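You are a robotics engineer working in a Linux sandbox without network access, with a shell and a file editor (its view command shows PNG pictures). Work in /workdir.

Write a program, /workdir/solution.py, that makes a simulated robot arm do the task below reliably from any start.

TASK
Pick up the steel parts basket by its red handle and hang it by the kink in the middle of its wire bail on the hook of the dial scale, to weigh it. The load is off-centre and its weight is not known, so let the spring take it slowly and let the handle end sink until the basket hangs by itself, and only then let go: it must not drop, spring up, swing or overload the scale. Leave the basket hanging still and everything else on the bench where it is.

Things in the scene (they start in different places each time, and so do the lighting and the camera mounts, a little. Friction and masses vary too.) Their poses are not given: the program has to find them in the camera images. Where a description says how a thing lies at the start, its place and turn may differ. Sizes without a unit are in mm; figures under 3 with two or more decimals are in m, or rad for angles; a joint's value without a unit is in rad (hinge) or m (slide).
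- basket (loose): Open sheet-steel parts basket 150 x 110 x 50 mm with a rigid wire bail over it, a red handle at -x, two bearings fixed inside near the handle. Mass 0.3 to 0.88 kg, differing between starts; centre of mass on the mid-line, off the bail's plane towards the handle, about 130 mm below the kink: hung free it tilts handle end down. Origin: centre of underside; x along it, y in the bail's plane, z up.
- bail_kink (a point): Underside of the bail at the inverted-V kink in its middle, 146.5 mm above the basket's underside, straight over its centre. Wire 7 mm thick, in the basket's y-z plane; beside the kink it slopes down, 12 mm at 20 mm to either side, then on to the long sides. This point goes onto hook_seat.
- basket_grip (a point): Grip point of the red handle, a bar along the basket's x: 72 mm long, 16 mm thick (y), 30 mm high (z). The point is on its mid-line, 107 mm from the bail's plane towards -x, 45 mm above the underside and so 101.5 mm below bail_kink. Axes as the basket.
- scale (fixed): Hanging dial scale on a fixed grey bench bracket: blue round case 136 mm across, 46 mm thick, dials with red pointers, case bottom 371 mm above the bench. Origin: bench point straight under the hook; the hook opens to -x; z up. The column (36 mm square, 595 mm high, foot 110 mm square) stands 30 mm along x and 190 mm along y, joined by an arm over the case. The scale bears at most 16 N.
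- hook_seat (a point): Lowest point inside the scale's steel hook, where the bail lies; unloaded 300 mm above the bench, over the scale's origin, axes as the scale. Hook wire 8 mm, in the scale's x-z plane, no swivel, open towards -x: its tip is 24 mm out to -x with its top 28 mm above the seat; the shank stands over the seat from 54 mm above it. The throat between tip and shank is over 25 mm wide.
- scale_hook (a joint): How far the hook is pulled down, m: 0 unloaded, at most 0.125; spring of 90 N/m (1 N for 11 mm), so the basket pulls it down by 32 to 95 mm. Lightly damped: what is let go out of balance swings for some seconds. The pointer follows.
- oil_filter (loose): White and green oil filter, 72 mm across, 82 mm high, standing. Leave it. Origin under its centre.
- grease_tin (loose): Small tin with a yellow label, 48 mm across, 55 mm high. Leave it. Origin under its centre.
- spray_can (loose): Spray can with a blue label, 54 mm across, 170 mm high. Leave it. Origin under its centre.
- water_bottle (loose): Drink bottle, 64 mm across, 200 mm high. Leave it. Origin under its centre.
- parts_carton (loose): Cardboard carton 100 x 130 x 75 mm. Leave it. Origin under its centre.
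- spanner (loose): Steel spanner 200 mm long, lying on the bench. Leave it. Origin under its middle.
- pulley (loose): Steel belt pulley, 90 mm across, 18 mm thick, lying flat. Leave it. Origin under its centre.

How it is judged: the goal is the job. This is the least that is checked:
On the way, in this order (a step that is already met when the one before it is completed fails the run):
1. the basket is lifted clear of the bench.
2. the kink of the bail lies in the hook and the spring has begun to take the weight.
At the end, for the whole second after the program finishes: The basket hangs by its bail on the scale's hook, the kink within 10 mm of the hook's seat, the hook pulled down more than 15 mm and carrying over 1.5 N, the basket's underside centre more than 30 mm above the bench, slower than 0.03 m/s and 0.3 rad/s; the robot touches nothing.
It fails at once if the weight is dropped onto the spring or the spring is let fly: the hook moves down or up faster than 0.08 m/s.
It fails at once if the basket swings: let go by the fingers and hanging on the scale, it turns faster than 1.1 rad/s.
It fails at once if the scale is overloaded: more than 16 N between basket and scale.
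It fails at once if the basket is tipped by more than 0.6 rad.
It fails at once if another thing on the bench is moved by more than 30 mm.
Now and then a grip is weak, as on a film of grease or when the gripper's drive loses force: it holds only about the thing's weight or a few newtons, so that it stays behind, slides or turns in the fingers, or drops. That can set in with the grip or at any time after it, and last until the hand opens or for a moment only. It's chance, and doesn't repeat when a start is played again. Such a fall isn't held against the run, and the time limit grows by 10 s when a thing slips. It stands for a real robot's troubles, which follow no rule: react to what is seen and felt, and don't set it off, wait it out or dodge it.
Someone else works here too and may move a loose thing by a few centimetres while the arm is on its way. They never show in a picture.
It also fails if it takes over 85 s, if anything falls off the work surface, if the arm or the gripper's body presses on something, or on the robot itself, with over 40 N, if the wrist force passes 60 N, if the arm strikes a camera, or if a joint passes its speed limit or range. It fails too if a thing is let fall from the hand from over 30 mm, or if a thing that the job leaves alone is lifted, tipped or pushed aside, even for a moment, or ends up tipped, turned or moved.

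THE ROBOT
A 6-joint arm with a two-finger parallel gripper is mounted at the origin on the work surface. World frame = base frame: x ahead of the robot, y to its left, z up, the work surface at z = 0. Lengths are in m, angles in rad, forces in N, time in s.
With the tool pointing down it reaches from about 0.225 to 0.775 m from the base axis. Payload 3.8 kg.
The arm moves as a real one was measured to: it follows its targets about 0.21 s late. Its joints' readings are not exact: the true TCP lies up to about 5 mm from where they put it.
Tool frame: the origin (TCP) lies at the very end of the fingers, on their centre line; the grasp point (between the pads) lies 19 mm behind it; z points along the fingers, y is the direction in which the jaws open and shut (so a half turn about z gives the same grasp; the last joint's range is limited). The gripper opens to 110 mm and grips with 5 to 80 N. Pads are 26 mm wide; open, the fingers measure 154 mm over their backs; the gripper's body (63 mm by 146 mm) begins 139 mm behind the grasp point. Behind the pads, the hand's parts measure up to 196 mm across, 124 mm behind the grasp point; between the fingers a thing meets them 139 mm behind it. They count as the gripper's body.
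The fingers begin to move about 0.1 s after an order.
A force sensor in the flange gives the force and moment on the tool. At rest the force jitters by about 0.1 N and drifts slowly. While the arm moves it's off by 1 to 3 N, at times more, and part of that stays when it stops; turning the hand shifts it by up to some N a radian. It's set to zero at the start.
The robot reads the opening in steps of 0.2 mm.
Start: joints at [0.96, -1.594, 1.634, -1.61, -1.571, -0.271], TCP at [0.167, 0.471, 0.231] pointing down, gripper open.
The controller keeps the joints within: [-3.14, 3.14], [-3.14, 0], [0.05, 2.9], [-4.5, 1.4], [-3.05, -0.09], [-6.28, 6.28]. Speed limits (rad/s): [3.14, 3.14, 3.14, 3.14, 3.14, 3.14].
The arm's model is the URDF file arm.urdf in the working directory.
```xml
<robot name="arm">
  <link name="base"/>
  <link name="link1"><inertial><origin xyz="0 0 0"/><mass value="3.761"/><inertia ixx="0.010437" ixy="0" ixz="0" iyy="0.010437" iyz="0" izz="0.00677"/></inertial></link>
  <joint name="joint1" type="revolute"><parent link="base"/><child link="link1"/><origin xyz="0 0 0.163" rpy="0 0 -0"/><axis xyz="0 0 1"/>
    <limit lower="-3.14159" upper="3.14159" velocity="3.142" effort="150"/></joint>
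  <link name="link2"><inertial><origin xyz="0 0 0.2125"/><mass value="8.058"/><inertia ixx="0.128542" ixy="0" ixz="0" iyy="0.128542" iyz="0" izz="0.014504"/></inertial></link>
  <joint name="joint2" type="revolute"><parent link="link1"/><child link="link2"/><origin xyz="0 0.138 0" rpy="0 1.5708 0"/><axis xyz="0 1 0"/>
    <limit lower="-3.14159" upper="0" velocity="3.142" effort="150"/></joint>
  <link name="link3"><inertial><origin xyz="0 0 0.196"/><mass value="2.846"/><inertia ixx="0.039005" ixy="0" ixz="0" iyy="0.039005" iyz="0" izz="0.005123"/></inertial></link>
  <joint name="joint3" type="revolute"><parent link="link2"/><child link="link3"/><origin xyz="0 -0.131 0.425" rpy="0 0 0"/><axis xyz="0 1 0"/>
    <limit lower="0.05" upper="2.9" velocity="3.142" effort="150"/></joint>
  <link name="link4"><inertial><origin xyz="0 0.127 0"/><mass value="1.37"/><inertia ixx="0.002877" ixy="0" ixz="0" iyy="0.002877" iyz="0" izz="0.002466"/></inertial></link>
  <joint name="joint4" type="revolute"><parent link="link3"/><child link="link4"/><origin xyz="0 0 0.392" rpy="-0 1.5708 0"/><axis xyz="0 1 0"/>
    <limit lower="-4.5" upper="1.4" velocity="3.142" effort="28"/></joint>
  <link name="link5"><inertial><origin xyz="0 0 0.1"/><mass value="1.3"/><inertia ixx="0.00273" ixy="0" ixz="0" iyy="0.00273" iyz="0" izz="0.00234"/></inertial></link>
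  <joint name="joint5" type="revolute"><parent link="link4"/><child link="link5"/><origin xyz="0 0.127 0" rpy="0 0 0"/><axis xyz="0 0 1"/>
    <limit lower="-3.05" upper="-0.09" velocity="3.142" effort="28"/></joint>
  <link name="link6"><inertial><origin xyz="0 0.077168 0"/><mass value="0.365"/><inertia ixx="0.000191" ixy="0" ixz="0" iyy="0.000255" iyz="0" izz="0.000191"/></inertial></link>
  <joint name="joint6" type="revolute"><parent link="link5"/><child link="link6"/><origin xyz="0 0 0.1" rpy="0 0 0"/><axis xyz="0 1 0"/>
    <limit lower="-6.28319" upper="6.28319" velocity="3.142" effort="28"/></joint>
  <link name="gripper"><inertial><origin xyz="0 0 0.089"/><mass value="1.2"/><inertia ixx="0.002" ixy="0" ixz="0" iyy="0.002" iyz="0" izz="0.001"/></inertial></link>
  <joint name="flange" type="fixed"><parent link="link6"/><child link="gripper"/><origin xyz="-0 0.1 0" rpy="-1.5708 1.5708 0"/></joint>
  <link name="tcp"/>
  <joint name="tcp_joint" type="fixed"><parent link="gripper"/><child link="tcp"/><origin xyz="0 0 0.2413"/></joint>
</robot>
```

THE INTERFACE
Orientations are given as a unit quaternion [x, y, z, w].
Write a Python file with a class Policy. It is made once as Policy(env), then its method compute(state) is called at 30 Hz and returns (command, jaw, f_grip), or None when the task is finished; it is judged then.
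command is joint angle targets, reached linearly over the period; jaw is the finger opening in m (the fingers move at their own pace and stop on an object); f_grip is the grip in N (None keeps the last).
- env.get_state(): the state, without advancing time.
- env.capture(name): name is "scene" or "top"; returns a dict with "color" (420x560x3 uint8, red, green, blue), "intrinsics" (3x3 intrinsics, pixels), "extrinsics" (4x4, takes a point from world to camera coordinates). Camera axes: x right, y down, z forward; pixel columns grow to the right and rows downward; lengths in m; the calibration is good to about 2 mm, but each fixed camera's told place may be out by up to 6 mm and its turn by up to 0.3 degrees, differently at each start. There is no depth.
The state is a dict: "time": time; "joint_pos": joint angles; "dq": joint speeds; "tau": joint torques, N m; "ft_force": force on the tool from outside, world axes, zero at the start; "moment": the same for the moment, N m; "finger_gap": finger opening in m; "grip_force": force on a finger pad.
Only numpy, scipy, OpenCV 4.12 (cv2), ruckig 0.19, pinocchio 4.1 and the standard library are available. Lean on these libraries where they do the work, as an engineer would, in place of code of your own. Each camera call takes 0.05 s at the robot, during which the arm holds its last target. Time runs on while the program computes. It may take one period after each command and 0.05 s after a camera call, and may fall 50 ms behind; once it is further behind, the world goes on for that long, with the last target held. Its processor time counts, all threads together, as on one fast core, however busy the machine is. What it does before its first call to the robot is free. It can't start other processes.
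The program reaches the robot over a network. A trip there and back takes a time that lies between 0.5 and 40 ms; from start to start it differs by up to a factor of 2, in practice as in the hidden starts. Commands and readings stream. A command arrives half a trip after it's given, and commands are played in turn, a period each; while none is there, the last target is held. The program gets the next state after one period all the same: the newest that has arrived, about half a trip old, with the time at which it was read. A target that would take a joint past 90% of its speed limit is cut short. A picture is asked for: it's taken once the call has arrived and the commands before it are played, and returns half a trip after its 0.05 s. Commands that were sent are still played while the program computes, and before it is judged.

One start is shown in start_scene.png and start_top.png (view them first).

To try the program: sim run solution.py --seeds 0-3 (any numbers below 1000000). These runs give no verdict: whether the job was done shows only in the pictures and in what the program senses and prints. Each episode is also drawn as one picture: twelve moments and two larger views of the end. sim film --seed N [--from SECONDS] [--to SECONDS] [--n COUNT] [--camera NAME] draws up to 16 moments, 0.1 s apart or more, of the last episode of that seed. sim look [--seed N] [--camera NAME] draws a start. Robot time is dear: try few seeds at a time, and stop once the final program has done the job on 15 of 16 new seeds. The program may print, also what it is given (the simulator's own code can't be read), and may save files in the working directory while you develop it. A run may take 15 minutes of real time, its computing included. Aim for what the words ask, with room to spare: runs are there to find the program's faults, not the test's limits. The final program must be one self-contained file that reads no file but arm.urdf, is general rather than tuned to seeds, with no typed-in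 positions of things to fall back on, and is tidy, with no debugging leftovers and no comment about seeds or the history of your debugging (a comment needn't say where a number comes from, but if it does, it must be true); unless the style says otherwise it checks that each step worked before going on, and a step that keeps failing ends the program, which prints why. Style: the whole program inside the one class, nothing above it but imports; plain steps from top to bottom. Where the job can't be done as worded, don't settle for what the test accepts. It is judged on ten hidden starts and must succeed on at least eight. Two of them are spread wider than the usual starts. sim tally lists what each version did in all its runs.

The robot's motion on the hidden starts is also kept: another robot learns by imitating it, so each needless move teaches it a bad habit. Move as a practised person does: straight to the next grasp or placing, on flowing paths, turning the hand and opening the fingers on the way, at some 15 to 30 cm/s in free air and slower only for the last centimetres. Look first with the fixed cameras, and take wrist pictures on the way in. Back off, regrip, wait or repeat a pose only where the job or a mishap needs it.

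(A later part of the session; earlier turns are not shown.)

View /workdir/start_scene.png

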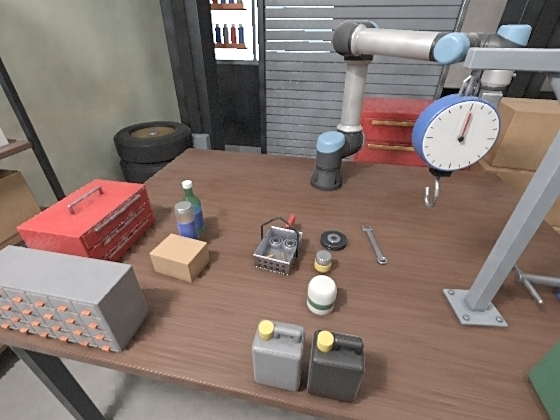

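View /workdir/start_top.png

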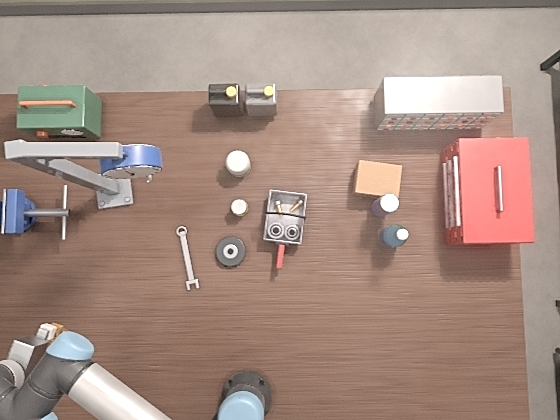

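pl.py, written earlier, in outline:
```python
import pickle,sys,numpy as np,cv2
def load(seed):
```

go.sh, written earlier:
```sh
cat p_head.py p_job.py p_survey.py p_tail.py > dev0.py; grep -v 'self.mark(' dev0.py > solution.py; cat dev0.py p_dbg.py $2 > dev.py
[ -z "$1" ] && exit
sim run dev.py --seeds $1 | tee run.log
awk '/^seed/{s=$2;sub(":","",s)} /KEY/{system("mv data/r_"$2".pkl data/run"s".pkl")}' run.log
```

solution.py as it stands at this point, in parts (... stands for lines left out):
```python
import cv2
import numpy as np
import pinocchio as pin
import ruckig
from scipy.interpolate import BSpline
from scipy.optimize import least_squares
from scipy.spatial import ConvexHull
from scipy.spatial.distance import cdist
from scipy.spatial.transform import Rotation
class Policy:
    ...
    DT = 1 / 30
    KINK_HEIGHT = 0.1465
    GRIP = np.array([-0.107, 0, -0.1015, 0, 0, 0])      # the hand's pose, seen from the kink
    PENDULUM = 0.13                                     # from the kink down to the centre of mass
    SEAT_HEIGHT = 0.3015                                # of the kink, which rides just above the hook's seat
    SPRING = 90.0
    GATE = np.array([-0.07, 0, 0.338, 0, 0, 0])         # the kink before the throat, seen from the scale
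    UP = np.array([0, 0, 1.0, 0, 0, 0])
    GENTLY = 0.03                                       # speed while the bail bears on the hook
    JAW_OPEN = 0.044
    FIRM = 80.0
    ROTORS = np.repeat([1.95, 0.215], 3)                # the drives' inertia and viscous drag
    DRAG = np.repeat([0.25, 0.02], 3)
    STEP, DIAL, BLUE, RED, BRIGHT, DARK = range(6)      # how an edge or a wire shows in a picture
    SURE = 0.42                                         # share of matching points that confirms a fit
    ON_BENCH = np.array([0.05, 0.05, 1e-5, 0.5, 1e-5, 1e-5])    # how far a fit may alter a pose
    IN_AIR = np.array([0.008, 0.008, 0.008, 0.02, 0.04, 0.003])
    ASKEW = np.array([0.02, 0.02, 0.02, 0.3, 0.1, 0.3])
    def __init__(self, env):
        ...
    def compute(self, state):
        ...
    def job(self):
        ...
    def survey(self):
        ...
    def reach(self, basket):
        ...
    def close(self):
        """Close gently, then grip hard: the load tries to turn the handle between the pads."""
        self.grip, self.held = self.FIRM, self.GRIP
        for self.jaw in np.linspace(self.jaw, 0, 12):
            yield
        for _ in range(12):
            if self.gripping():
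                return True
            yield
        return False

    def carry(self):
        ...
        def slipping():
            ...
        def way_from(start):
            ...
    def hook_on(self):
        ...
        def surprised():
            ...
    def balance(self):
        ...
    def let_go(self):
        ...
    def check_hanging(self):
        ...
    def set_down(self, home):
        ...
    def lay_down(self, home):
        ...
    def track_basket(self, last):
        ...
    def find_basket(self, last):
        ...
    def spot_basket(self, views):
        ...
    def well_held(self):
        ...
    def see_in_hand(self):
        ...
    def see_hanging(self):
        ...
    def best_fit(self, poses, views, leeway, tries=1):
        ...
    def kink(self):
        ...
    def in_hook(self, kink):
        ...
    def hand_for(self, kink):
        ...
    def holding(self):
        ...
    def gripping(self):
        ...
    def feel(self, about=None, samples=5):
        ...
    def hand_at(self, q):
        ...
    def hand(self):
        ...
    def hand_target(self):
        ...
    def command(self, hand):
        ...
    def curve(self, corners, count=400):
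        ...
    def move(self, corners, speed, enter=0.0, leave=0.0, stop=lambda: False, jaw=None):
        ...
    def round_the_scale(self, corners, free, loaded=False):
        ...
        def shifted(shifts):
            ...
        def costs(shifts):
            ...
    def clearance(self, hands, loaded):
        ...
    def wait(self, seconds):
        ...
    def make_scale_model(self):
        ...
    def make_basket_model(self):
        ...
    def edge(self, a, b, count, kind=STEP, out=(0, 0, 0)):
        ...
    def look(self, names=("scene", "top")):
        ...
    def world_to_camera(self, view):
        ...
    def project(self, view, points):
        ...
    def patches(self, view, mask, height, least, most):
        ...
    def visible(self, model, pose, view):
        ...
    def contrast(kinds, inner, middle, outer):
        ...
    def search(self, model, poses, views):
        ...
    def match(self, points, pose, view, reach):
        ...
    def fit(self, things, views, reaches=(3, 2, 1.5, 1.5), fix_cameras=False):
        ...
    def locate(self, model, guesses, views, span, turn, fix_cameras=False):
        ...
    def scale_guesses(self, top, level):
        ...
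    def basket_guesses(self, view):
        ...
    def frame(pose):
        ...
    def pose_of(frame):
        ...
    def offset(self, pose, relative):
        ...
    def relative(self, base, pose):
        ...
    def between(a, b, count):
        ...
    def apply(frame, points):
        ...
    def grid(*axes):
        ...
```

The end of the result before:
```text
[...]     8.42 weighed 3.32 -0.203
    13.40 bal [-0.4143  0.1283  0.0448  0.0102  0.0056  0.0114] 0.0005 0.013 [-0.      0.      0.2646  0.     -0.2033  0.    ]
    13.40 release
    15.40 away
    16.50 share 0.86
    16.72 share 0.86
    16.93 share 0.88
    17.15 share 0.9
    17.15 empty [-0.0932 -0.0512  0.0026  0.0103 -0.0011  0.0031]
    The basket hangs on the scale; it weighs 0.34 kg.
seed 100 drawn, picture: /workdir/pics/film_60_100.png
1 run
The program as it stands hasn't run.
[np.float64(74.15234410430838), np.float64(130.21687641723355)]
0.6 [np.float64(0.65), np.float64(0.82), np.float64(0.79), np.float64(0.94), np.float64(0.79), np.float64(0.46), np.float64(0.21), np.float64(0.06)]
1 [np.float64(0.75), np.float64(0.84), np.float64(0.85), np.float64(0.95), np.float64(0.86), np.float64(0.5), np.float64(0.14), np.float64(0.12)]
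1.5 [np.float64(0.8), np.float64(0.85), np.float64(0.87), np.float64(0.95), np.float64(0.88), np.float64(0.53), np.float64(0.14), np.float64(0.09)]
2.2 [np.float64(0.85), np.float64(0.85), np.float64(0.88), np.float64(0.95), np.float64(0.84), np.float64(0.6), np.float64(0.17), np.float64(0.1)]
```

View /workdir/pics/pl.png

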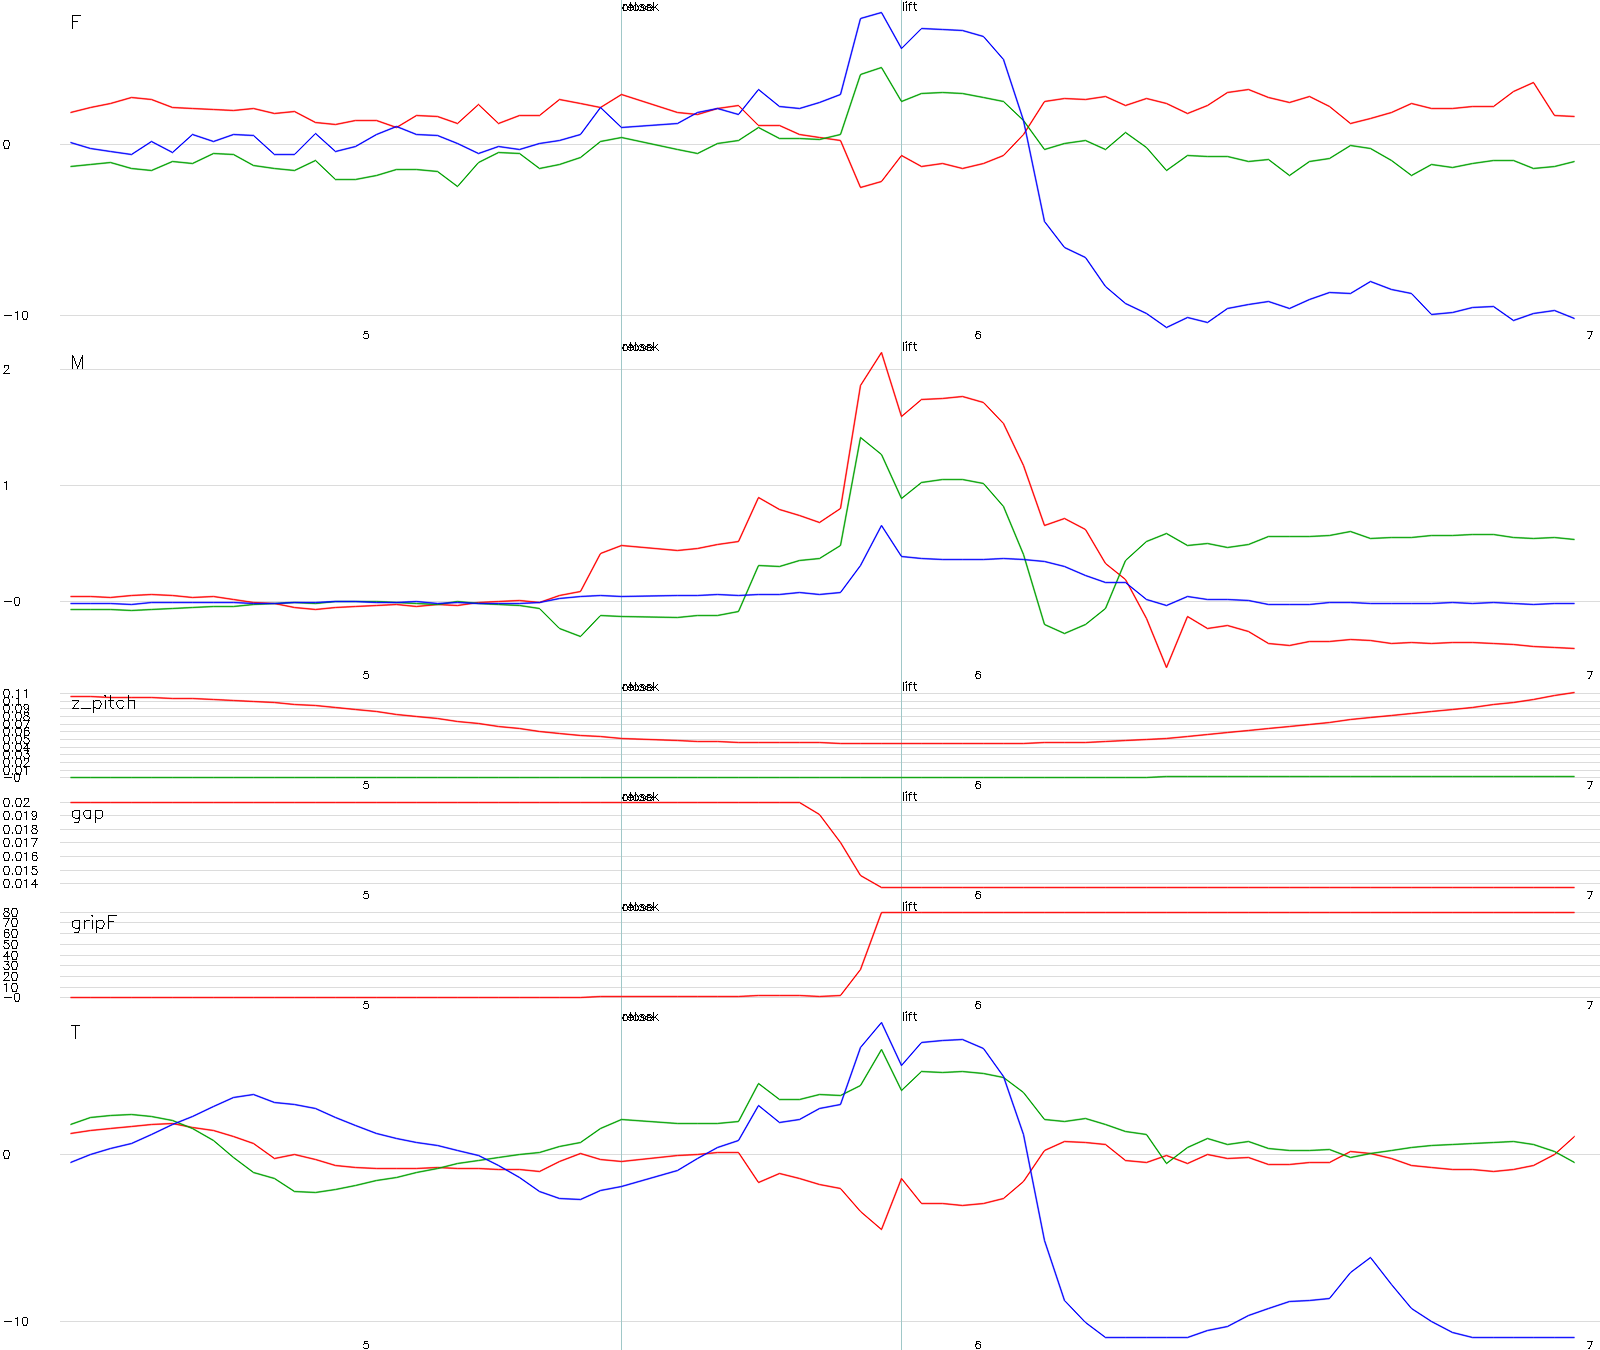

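```bash
cd /workdir; sim tally | tail -3; python3 - <<'E'
from pl import *
from solution import Policy
class Env:
    def __init__(s,v):s.v=v
    def get_state(s):return dict(joint_pos=np.zeros(6),finger_gap=0)
    def capture(s,n):return [v for v in s.v if v['name']==n][0]
ims=[]
for s in list(range(21))+[100,102,105,108]:
    D,m,P,sc,fix=load(s);p=Policy(Env(P[0][1]));p.camera_fix=fix;top=p.look()[1];mk={n:x for x,n in m[::-1]};h=D['hand'][np.searchsorted(D['time'],mk['lift'])]
    pic=cv2.GaussianBlur(top['color'],(0,0),1.);r,g,b=cv2.split(pic/pic.mean((0,1)));mask=(np.maximum(b,g)-r>.3*np.maximum(b,g))
    o=[(np.linalg.inv(h)@[*c,0,1])[:2] for c,_ in p.patches(top,mask,.1,30,900)];print(s,[x for x in o if np.hypot(*x)<.3])
    im=P[0][1][1]['color'].copy();e=cv2.morphologyEx(mask.astype(np.uint8),cv2.MORPH_GRADIENT,np.ones((2,2)))>0;im[e]=(255,0,255);ims.append(cv2.resize(im[170:280,340:450,::-1],None,fx=2.5,fy=2.5))
cv2.imwrite('pics/ov.png',np.vstack([np.hstack(ims[k:k+5]) for k in range(0,25,5)]))
E
```

View /workdir/pics/ov.png

```text
version 21, dev.py: 3 runs, on seeds 102,105,108; peak wrist force 10 N, highest fall 0 mm, largest shift of a thing to be left alone 5 mm
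version 22, dev.py: 2 runs, on seeds 100,108; peak wrist force 10 N, highest fall 0 mm, largest shift of a thing to be left alone 2 mm
The program as it stands hasn't run.
0 [array([ 0.005, -0.268]), array([-0.11 , -0.227])]
1 [array([-0.004, -0.15 ]), array([-0.074, -0.211])]
2 [array([ 0.086, -0.249]), array([-0.14 ,  0.252]), array([-0.014, -0.262])]
3 [array([ 0.203, -0.206]), array([ 0.095, -0.228])]
4 [array([ 0.176, -0.165]), array([ 0.066, -0.23 ])]
5 []
6 []
7 [array([-0.15 , -0.241])]
8 [array([ 0.096, -0.261])]
9 [array([ 0.005, -0.242]), array([-0.081, -0.216])]
10 [array([ 0.1  , -0.166]), array([-0.002, -0.183])]
11 [array([-0.134,  0.198])]
12 []
13 [array([-0.064, -0.266])]
14 []
15 [array([ 0.093, -0.206])]
16 [array([-0.155, -0.144])]
17 [array([ 0.226, -0.132]), array([ 0.134, -0.17 ])]
18 [array([-0.073, -0.278]), array([-0.152, -0.257])]
19 []
20 []
100 [array([-0.111, -0.276]), array([-0.186, -0.202])]
102 [array([ 0.136, -0.162])]
105 [array([-0.143, -0.216])]
108 [array([ 0.057, -0.091]), array([-0.045, -0.045])]
```

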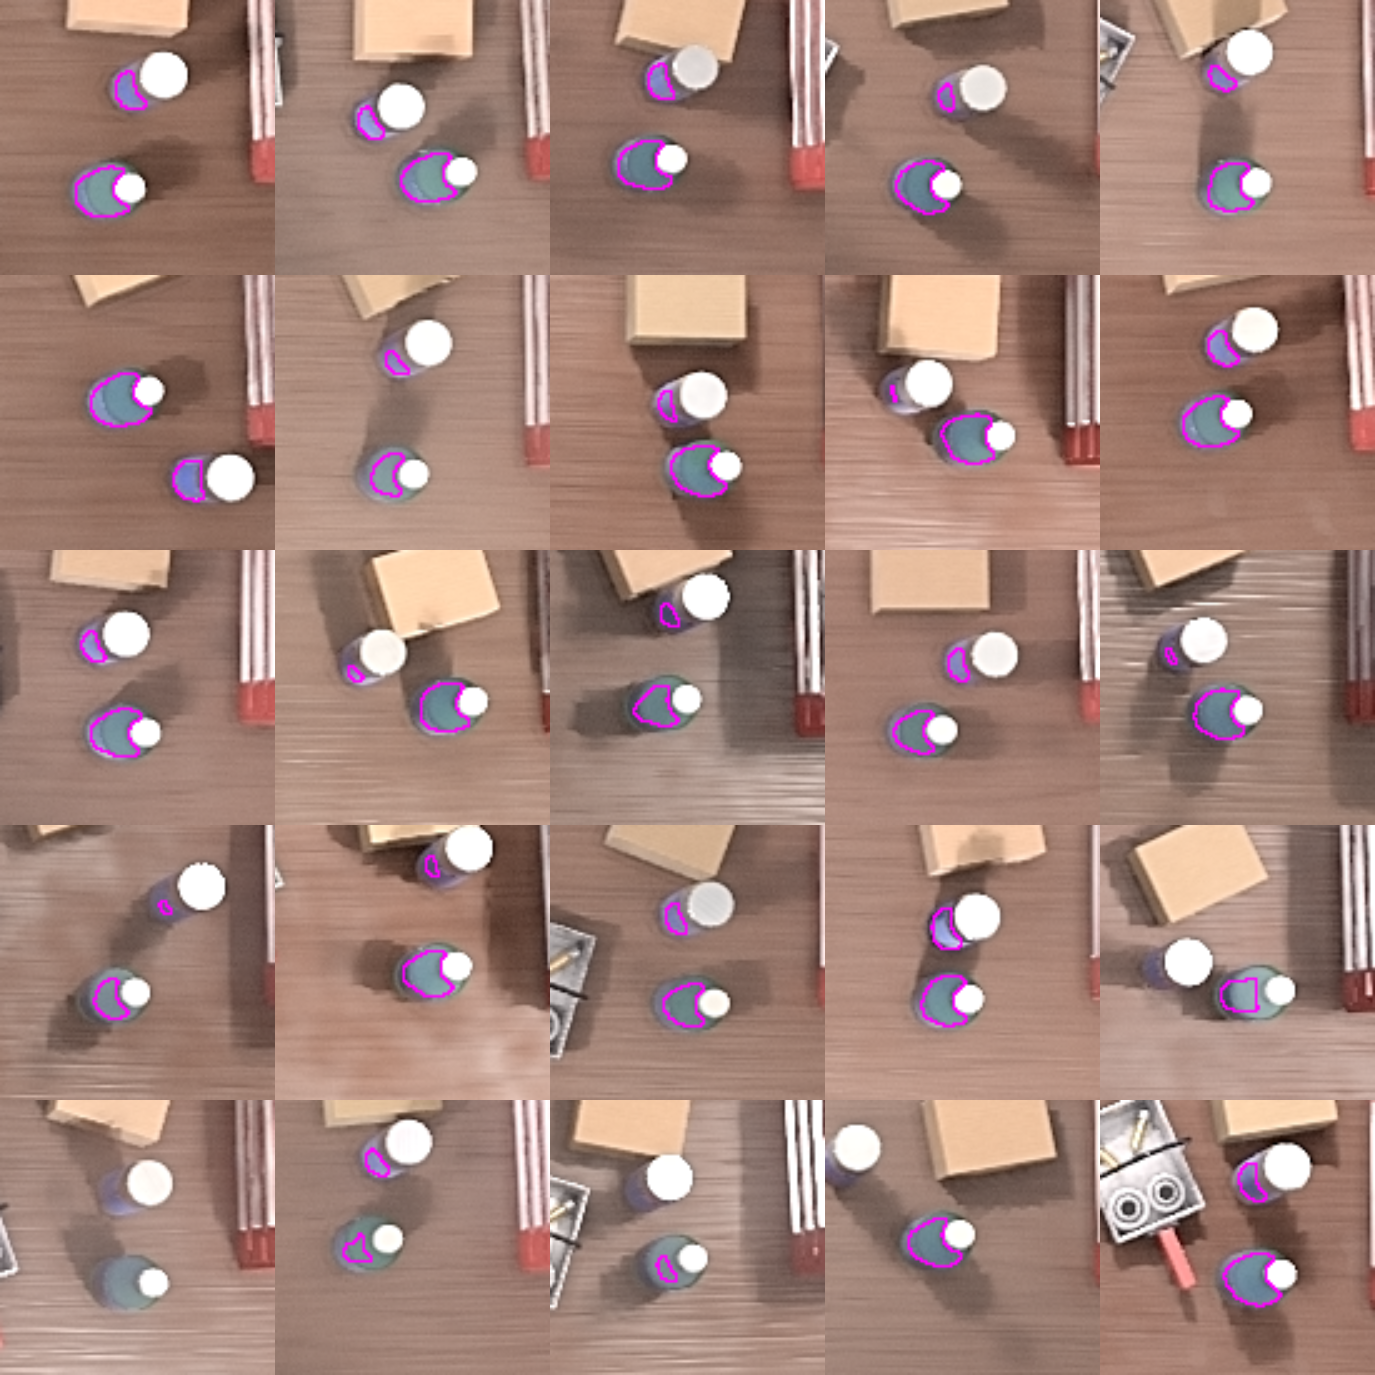

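```bash
cd /workdir; sed -i 's/np.linspace(self.jaw, 0, 12)/np.linspace(self.jaw, 0, 15)/' p_steps.py; bash go.sh; awk 'length>120' solution.py; grep -c mark solution.py; sim run solution.py --seeds 200-207 | grep -v drawn; sim tally | tail -1
```

```text
0
seed 200: ran (19.74 s, 0.34 s of it while the program computed)
  peaks (forces smoothed over 0.04 s; joint_speed as a share of its limit): {'wrist_N': 6.39, 'joint_speed': 0.23}
  printed:
    The basket hangs on the scale; it weighs 0.55 kg.
seed 201: ran (20.67 s, 0.42 s of it while the program computed)
  peaks (forces smoothed over 0.04 s; joint_speed as a share of its limit): {'wrist_N': 8.22, 'joint_speed': 0.27}
  printed:
    The basket hangs on the scale; it weighs 0.73 kg.
seed 202: ran (20.36 s, 0.51 s of it while the program computed)
  peaks (forces smoothed over 0.04 s; joint_speed as a share of its limit): {'wrist_N': 7.86, 'joint_speed': 0.34}
  printed:
    The basket hangs on the scale; it weighs 0.69 kg.
seed 203: ran (20.6 s, 0.48 s of it while the program computed)
  peaks (forces smoothed over 0.04 s; joint_speed as a share of its limit): {'wrist_N': 5.2, 'joint_speed': 0.34}; upsets: ['basket was moved 23 mm at 3.2 s']
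  printed:
    The basket hangs on the scale; it weighs 0.43 kg.
seed 204: ran (20.67 s, 0.4 s of it while the program computed)
  peaks (forces smoothed over 0.04 s; joint_speed as a share of its limit): {'wrist_N': 7.39, 'joint_speed': 0.28}
  printed:
    The basket hangs on the scale; it weighs 0.65 kg.
seed 205: ran (20.94 s, 0.39 s of it while the program computed)
  peaks (forces smoothed over 0.04 s; joint_speed as a share of its limit): {'wrist_N': 6.4, 'joint_speed': 0.46}; upsets: ['basket was moved 21 mm at 3.7 s']
  printed:
    The basket hangs on the scale; it weighs 0.55 kg.
seed 206: ran (20.56 s, 0.57 s of it while the program computed)
  peaks (forces smoothed over 0.04 s; joint_speed as a share of its limit): {'wrist_N': 5.46, 'joint_speed': 0.28}; upsets: ['basket was moved 22 mm at 4.0 s']
  printed:
    The basket hangs on the scale; it weighs 0.46 kg.
seed 207: ran (20.49 s, 0.79 s of it while the program computed)
  peaks (forces smoothed over 0.04 s; joint_speed as a share of its limit): {'wrist_N': 7.83, 'joint_speed': 0.26}; upsets: ['basket was moved 16 mm at 3.0 s']
  printed:
    The basket hangs on the scale; it weighs 0.69 kg.
8 run
version 23, solution.py as it stands: 8 runs, on seeds 200-207; peak wrist force 8 N, highest fall 0 mm, largest shift of a thing to be left alone 0 mm
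```

```bash
cd /workdir; sim run solution.py --seeds 208-215 | grep -v drawn; sim tally | tail -1; python3 - <<'E'
import cv2,numpy as np,glob
I=[cv2.resize(cv2.imread(glob.glob(f'pics/film_*_{s}.png')[0])[675:,600:],(480,360),interpolation=cv2.INTER_AREA) for s in range(200,216)]
cv2.imwrite('pics/ends.png',np.vstack([np.hstack(I[k:k+4]) for k in range(0,16,4)]))
E
```

View /workdir/pics/ends.png

```text
seed 208: ran (21.52 s, 0.44 s of it while the program computed)
  peaks (forces smoothed over 0.04 s; joint_speed as a share of its limit): {'wrist_N': 4.71, 'joint_speed': 0.27}
  printed:
    The basket hangs on the scale; it weighs 0.39 kg.
seed 209: ran (21.04 s, 0.33 s of it while the program computed)
  peaks (forces smoothed over 0.04 s; joint_speed as a share of its limit): {'wrist_N': 7.72, 'joint_speed': 0.27}
  printed:
    The basket hangs on the scale; it weighs 0.68 kg.
seed 210: ran (20.47 s, 0.53 s of it while the program computed)
  peaks (forces smoothed over 0.04 s; joint_speed as a share of its limit): {'wrist_N': 8.56, 'joint_speed': 0.25}; upsets: ['basket was moved 23 mm at 3.3 s']
  printed:
    The basket hangs on the scale; it weighs 0.76 kg.
seed 211: ran (19.15 s, 0.5 s of it while the program computed)
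  peaks (forces smoothed over 0.04 s; joint_speed as a share of its limit): {'wrist_N': 6.13, 'joint_speed': 0.31}; upsets: ['basket was moved 22 mm at 3.1 s']
  printed:
    The basket hangs on the scale; it weighs 0.54 kg.
seed 212: ran (19.76 s, 0.32 s of it while the program computed)
  peaks (forces smoothed over 0.04 s; joint_speed as a share of its limit): {'wrist_N': 6.11, 'joint_speed': 0.29}
  printed:
    The basket hangs on the scale; it weighs 0.52 kg.
seed 213: ran (20.0 s, 0.33 s of it while the program computed)
  peaks (forces smoothed over 0.04 s; joint_speed as a share of its limit): {'wrist_N': 5.82, 'joint_speed': 0.41}
  printed:
    The basket hangs on the scale; it weighs 0.49 kg.
seed 214: ran (20.35 s, 0.76 s of it while the program computed)
  peaks (forces smoothed over 0.04 s; joint_speed as a share of its limit): {'wrist_N': 6.73, 'joint_speed': 0.22}; upsets: ['basket was moved 24 mm at 3.5 s']
  printed:
    The basket hangs on the scale; it weighs 0.58 kg.
seed 215: ran (20.98 s, 0.41 s of it while the program computed)
  peaks (forces smoothed over 0.04 s; joint_speed as a share of its limit): {'wrist_N': 4.99, 'joint_speed': 0.26}; upsets: ['basket was moved 25 mm at 3.3 s']
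  printed:
    The basket hangs on the scale; it weighs 0.42 kg.
8 run
version 23, solution.py as it stands: 16 runs, on seeds 200-215; peak wrist force 9 N, highest fall 0 mm, largest shift of a thing to be left alone 0 mm
```

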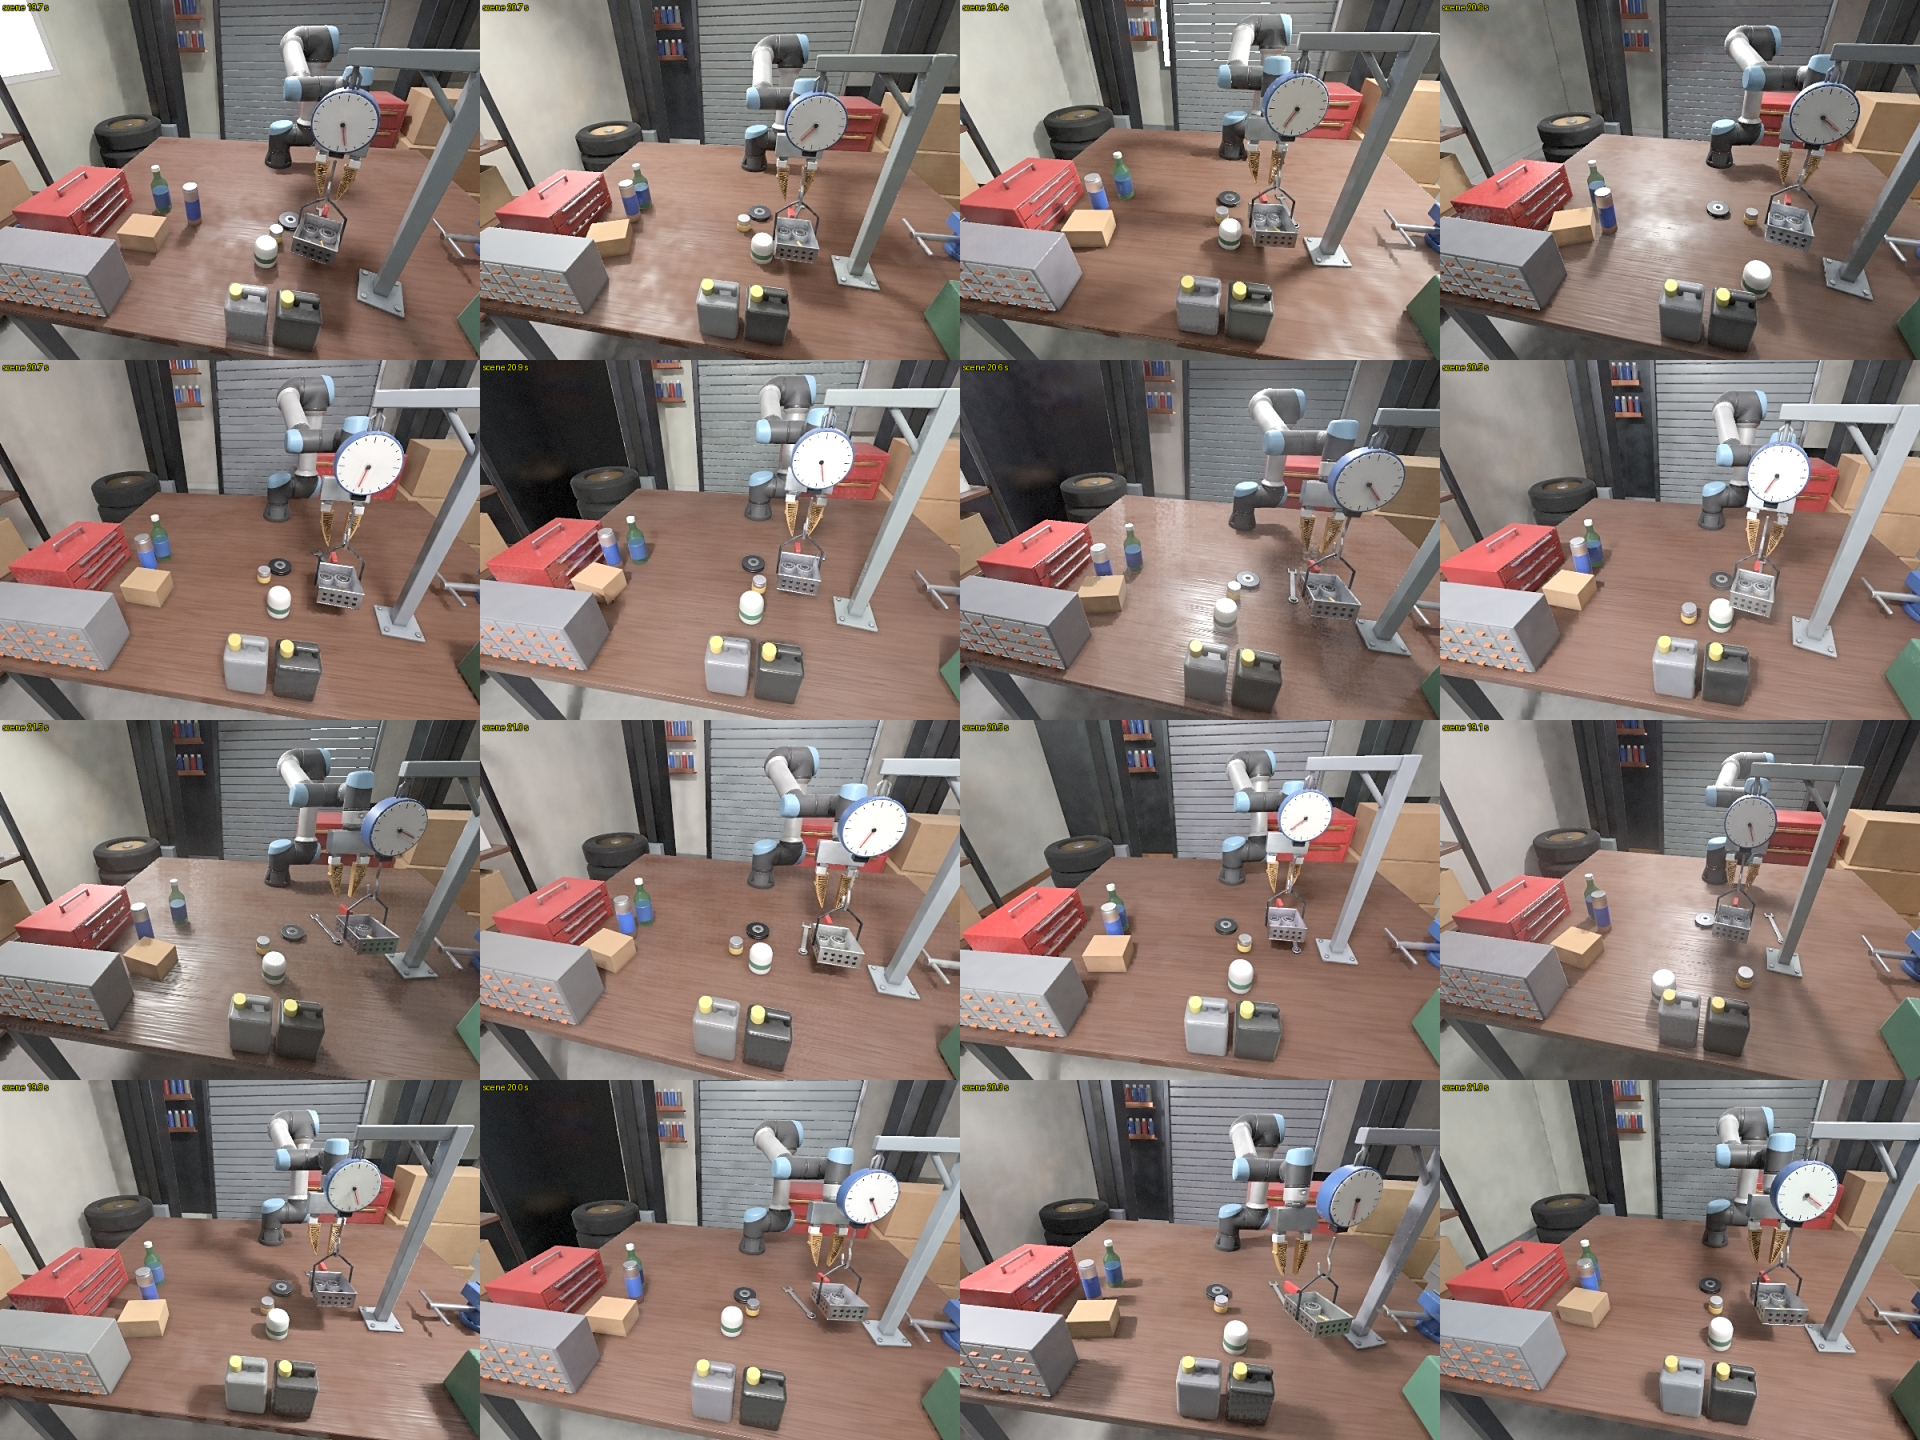

